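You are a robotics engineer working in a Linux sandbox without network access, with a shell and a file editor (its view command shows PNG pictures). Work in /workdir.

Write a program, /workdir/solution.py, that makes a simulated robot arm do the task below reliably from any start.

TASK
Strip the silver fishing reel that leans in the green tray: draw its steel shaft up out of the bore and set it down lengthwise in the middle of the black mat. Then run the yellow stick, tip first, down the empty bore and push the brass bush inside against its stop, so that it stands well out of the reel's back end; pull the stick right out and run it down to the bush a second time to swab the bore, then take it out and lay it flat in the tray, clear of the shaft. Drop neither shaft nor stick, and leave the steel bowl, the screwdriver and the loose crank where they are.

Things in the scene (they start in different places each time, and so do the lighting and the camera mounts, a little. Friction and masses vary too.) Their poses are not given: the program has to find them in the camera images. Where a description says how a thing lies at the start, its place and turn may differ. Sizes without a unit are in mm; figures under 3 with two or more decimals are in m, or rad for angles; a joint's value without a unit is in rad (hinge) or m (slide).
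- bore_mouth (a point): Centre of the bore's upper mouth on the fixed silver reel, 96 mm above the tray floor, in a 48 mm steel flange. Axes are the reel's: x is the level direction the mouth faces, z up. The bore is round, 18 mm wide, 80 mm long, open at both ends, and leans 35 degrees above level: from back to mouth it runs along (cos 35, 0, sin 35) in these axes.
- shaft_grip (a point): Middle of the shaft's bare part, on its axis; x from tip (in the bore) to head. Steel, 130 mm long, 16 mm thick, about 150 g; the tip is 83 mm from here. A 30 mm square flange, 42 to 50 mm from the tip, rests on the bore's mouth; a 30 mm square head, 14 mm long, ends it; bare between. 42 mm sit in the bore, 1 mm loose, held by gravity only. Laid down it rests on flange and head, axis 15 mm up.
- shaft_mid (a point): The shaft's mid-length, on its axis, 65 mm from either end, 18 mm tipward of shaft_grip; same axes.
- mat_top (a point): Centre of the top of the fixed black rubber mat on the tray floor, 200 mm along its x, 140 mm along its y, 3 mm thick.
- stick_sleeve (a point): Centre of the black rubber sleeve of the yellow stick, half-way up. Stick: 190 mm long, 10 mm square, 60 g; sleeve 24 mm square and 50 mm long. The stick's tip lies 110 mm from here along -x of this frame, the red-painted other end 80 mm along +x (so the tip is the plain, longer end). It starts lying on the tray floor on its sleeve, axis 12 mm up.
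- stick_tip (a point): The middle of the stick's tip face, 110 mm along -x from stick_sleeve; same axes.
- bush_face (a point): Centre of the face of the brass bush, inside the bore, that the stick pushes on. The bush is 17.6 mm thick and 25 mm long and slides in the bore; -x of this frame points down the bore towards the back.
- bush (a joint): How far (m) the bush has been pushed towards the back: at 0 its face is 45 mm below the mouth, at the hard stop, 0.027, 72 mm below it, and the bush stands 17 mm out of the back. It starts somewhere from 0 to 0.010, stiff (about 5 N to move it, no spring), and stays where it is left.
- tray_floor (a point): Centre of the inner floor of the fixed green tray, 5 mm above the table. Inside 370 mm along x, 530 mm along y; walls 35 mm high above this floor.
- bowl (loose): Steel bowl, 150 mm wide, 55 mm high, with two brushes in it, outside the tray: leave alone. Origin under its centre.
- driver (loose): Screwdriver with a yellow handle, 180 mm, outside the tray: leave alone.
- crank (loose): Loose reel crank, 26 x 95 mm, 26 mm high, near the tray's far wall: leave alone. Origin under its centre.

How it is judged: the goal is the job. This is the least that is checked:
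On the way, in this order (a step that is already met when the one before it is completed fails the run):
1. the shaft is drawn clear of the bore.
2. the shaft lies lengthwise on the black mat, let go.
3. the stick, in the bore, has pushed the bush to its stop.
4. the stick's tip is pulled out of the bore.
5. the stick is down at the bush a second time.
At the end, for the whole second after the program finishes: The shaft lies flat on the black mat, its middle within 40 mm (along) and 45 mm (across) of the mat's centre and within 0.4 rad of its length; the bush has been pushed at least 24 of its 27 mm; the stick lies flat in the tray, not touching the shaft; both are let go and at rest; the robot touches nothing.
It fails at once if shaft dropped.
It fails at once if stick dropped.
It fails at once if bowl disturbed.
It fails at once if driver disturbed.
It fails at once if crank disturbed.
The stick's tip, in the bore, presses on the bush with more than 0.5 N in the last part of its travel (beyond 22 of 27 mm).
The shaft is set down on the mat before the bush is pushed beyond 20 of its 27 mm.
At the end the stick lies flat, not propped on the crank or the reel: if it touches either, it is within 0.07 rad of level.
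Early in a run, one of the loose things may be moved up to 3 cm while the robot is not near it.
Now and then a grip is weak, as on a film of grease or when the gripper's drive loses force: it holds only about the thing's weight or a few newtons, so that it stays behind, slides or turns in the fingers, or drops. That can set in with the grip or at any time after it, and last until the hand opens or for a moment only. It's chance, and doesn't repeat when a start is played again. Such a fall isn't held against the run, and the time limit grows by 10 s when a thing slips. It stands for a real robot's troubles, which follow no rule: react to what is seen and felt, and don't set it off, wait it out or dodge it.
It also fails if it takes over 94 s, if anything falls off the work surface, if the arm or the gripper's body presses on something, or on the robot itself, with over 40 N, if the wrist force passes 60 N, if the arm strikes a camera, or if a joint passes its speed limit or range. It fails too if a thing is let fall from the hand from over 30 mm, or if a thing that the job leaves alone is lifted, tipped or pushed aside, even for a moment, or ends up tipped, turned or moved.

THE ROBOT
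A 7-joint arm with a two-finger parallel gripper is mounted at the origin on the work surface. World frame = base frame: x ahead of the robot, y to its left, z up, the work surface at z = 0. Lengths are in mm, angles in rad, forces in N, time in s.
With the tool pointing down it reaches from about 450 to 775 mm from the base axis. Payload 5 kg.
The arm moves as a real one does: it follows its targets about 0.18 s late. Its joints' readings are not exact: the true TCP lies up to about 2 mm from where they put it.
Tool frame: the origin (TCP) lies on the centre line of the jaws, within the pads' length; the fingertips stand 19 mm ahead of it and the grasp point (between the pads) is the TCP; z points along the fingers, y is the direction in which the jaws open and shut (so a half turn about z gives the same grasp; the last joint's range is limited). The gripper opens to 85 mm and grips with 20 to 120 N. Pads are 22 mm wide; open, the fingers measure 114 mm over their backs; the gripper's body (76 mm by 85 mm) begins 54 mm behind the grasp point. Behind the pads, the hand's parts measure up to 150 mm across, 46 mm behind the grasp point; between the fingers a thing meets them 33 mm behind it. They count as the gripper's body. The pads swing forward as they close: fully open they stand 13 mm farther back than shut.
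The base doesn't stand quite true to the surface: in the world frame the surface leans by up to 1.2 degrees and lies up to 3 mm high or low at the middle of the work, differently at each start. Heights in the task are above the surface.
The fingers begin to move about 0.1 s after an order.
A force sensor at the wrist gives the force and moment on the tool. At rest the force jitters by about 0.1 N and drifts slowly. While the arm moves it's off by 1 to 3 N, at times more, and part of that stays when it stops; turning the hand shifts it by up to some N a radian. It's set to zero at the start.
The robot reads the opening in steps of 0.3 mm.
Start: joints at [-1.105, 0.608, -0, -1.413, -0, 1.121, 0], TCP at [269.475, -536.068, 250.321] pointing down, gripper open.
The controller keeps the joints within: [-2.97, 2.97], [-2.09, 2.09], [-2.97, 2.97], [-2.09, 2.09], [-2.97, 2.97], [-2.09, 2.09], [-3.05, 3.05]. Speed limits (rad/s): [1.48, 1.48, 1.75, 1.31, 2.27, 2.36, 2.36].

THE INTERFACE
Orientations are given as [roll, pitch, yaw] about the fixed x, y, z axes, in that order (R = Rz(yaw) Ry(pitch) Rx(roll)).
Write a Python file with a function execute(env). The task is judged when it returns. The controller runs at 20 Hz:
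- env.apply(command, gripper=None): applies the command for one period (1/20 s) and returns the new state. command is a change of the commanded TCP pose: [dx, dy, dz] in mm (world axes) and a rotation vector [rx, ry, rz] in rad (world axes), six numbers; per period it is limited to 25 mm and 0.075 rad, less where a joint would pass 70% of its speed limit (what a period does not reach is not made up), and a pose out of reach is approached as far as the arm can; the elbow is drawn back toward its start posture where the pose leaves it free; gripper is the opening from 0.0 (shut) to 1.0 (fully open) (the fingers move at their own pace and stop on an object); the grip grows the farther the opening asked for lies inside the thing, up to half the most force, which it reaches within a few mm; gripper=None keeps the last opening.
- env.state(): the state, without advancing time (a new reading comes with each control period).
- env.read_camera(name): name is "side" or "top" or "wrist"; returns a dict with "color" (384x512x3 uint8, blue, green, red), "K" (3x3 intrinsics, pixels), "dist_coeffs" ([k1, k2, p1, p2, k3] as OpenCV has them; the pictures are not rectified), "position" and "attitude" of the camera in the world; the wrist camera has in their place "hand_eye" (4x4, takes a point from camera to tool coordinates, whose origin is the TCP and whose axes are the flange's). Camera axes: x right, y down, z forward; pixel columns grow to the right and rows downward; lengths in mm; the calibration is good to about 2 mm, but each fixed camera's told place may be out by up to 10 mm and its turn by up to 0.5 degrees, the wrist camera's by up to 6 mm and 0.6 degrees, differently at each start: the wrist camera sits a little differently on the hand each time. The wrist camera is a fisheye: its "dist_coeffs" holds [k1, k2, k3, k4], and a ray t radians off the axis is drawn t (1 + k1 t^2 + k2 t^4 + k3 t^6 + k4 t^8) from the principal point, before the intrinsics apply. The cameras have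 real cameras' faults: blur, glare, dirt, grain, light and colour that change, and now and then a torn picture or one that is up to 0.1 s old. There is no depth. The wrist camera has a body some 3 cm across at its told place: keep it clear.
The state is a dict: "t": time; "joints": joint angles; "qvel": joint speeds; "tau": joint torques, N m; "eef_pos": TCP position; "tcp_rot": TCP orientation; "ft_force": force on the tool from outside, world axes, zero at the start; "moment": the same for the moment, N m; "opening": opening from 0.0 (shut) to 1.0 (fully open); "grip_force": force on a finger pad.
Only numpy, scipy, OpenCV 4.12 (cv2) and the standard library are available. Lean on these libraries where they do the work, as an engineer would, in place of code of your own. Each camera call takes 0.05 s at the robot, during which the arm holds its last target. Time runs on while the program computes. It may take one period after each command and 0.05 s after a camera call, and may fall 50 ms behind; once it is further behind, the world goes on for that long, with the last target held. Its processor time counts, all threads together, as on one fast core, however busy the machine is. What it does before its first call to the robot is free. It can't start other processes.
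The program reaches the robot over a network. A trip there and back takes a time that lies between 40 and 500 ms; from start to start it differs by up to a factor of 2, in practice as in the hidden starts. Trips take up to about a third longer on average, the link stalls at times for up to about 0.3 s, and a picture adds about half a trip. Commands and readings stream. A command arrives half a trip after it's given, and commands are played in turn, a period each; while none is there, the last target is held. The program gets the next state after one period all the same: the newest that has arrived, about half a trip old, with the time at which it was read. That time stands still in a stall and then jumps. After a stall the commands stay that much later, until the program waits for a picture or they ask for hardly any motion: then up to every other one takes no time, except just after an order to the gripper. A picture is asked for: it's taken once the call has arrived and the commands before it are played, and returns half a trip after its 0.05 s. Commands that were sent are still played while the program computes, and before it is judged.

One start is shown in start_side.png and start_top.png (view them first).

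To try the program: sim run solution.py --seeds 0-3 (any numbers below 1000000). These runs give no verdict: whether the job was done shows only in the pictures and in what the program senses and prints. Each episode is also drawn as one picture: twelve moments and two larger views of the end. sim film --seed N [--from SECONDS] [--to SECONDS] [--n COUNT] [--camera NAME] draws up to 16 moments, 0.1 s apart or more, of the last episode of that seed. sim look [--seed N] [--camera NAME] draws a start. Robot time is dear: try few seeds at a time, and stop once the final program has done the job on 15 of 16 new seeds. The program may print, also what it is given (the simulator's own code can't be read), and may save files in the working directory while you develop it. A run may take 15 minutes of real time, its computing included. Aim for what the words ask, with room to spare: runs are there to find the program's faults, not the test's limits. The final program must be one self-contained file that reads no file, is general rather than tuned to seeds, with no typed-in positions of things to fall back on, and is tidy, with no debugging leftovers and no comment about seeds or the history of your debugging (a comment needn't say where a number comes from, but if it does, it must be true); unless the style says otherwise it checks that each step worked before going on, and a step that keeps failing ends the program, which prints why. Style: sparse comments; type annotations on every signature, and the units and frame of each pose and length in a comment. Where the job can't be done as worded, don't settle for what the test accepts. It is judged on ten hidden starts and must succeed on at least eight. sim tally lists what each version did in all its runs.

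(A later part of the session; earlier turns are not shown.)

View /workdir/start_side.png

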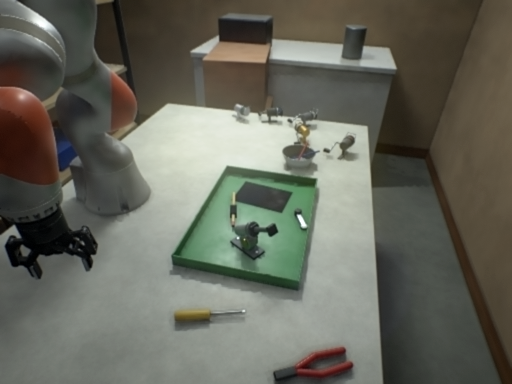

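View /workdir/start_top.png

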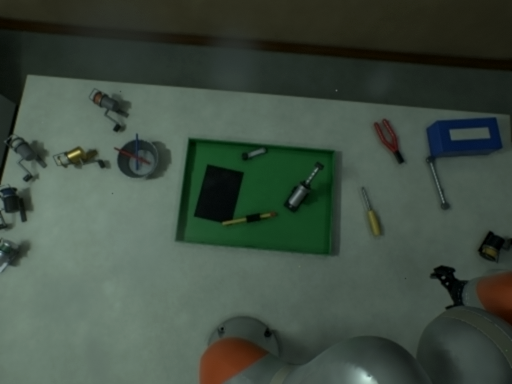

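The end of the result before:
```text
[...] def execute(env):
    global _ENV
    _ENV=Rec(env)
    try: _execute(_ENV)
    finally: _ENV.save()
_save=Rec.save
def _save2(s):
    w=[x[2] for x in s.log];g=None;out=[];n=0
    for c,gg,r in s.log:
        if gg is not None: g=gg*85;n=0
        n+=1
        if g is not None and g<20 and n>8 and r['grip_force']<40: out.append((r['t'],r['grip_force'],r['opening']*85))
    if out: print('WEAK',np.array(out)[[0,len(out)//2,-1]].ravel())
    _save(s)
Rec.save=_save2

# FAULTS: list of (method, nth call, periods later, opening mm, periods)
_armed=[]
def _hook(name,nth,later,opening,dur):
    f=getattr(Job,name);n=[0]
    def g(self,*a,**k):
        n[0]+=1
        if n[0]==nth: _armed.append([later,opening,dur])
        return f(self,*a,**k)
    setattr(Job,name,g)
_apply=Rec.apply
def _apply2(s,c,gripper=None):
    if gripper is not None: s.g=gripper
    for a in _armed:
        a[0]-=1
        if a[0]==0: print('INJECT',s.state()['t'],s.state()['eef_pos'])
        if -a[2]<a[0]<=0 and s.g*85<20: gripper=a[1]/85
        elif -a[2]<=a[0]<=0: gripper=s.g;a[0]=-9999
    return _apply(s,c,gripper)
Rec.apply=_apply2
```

View /workdir/pics/film_19_11.png

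View /workdir/pics/film_21_13.png

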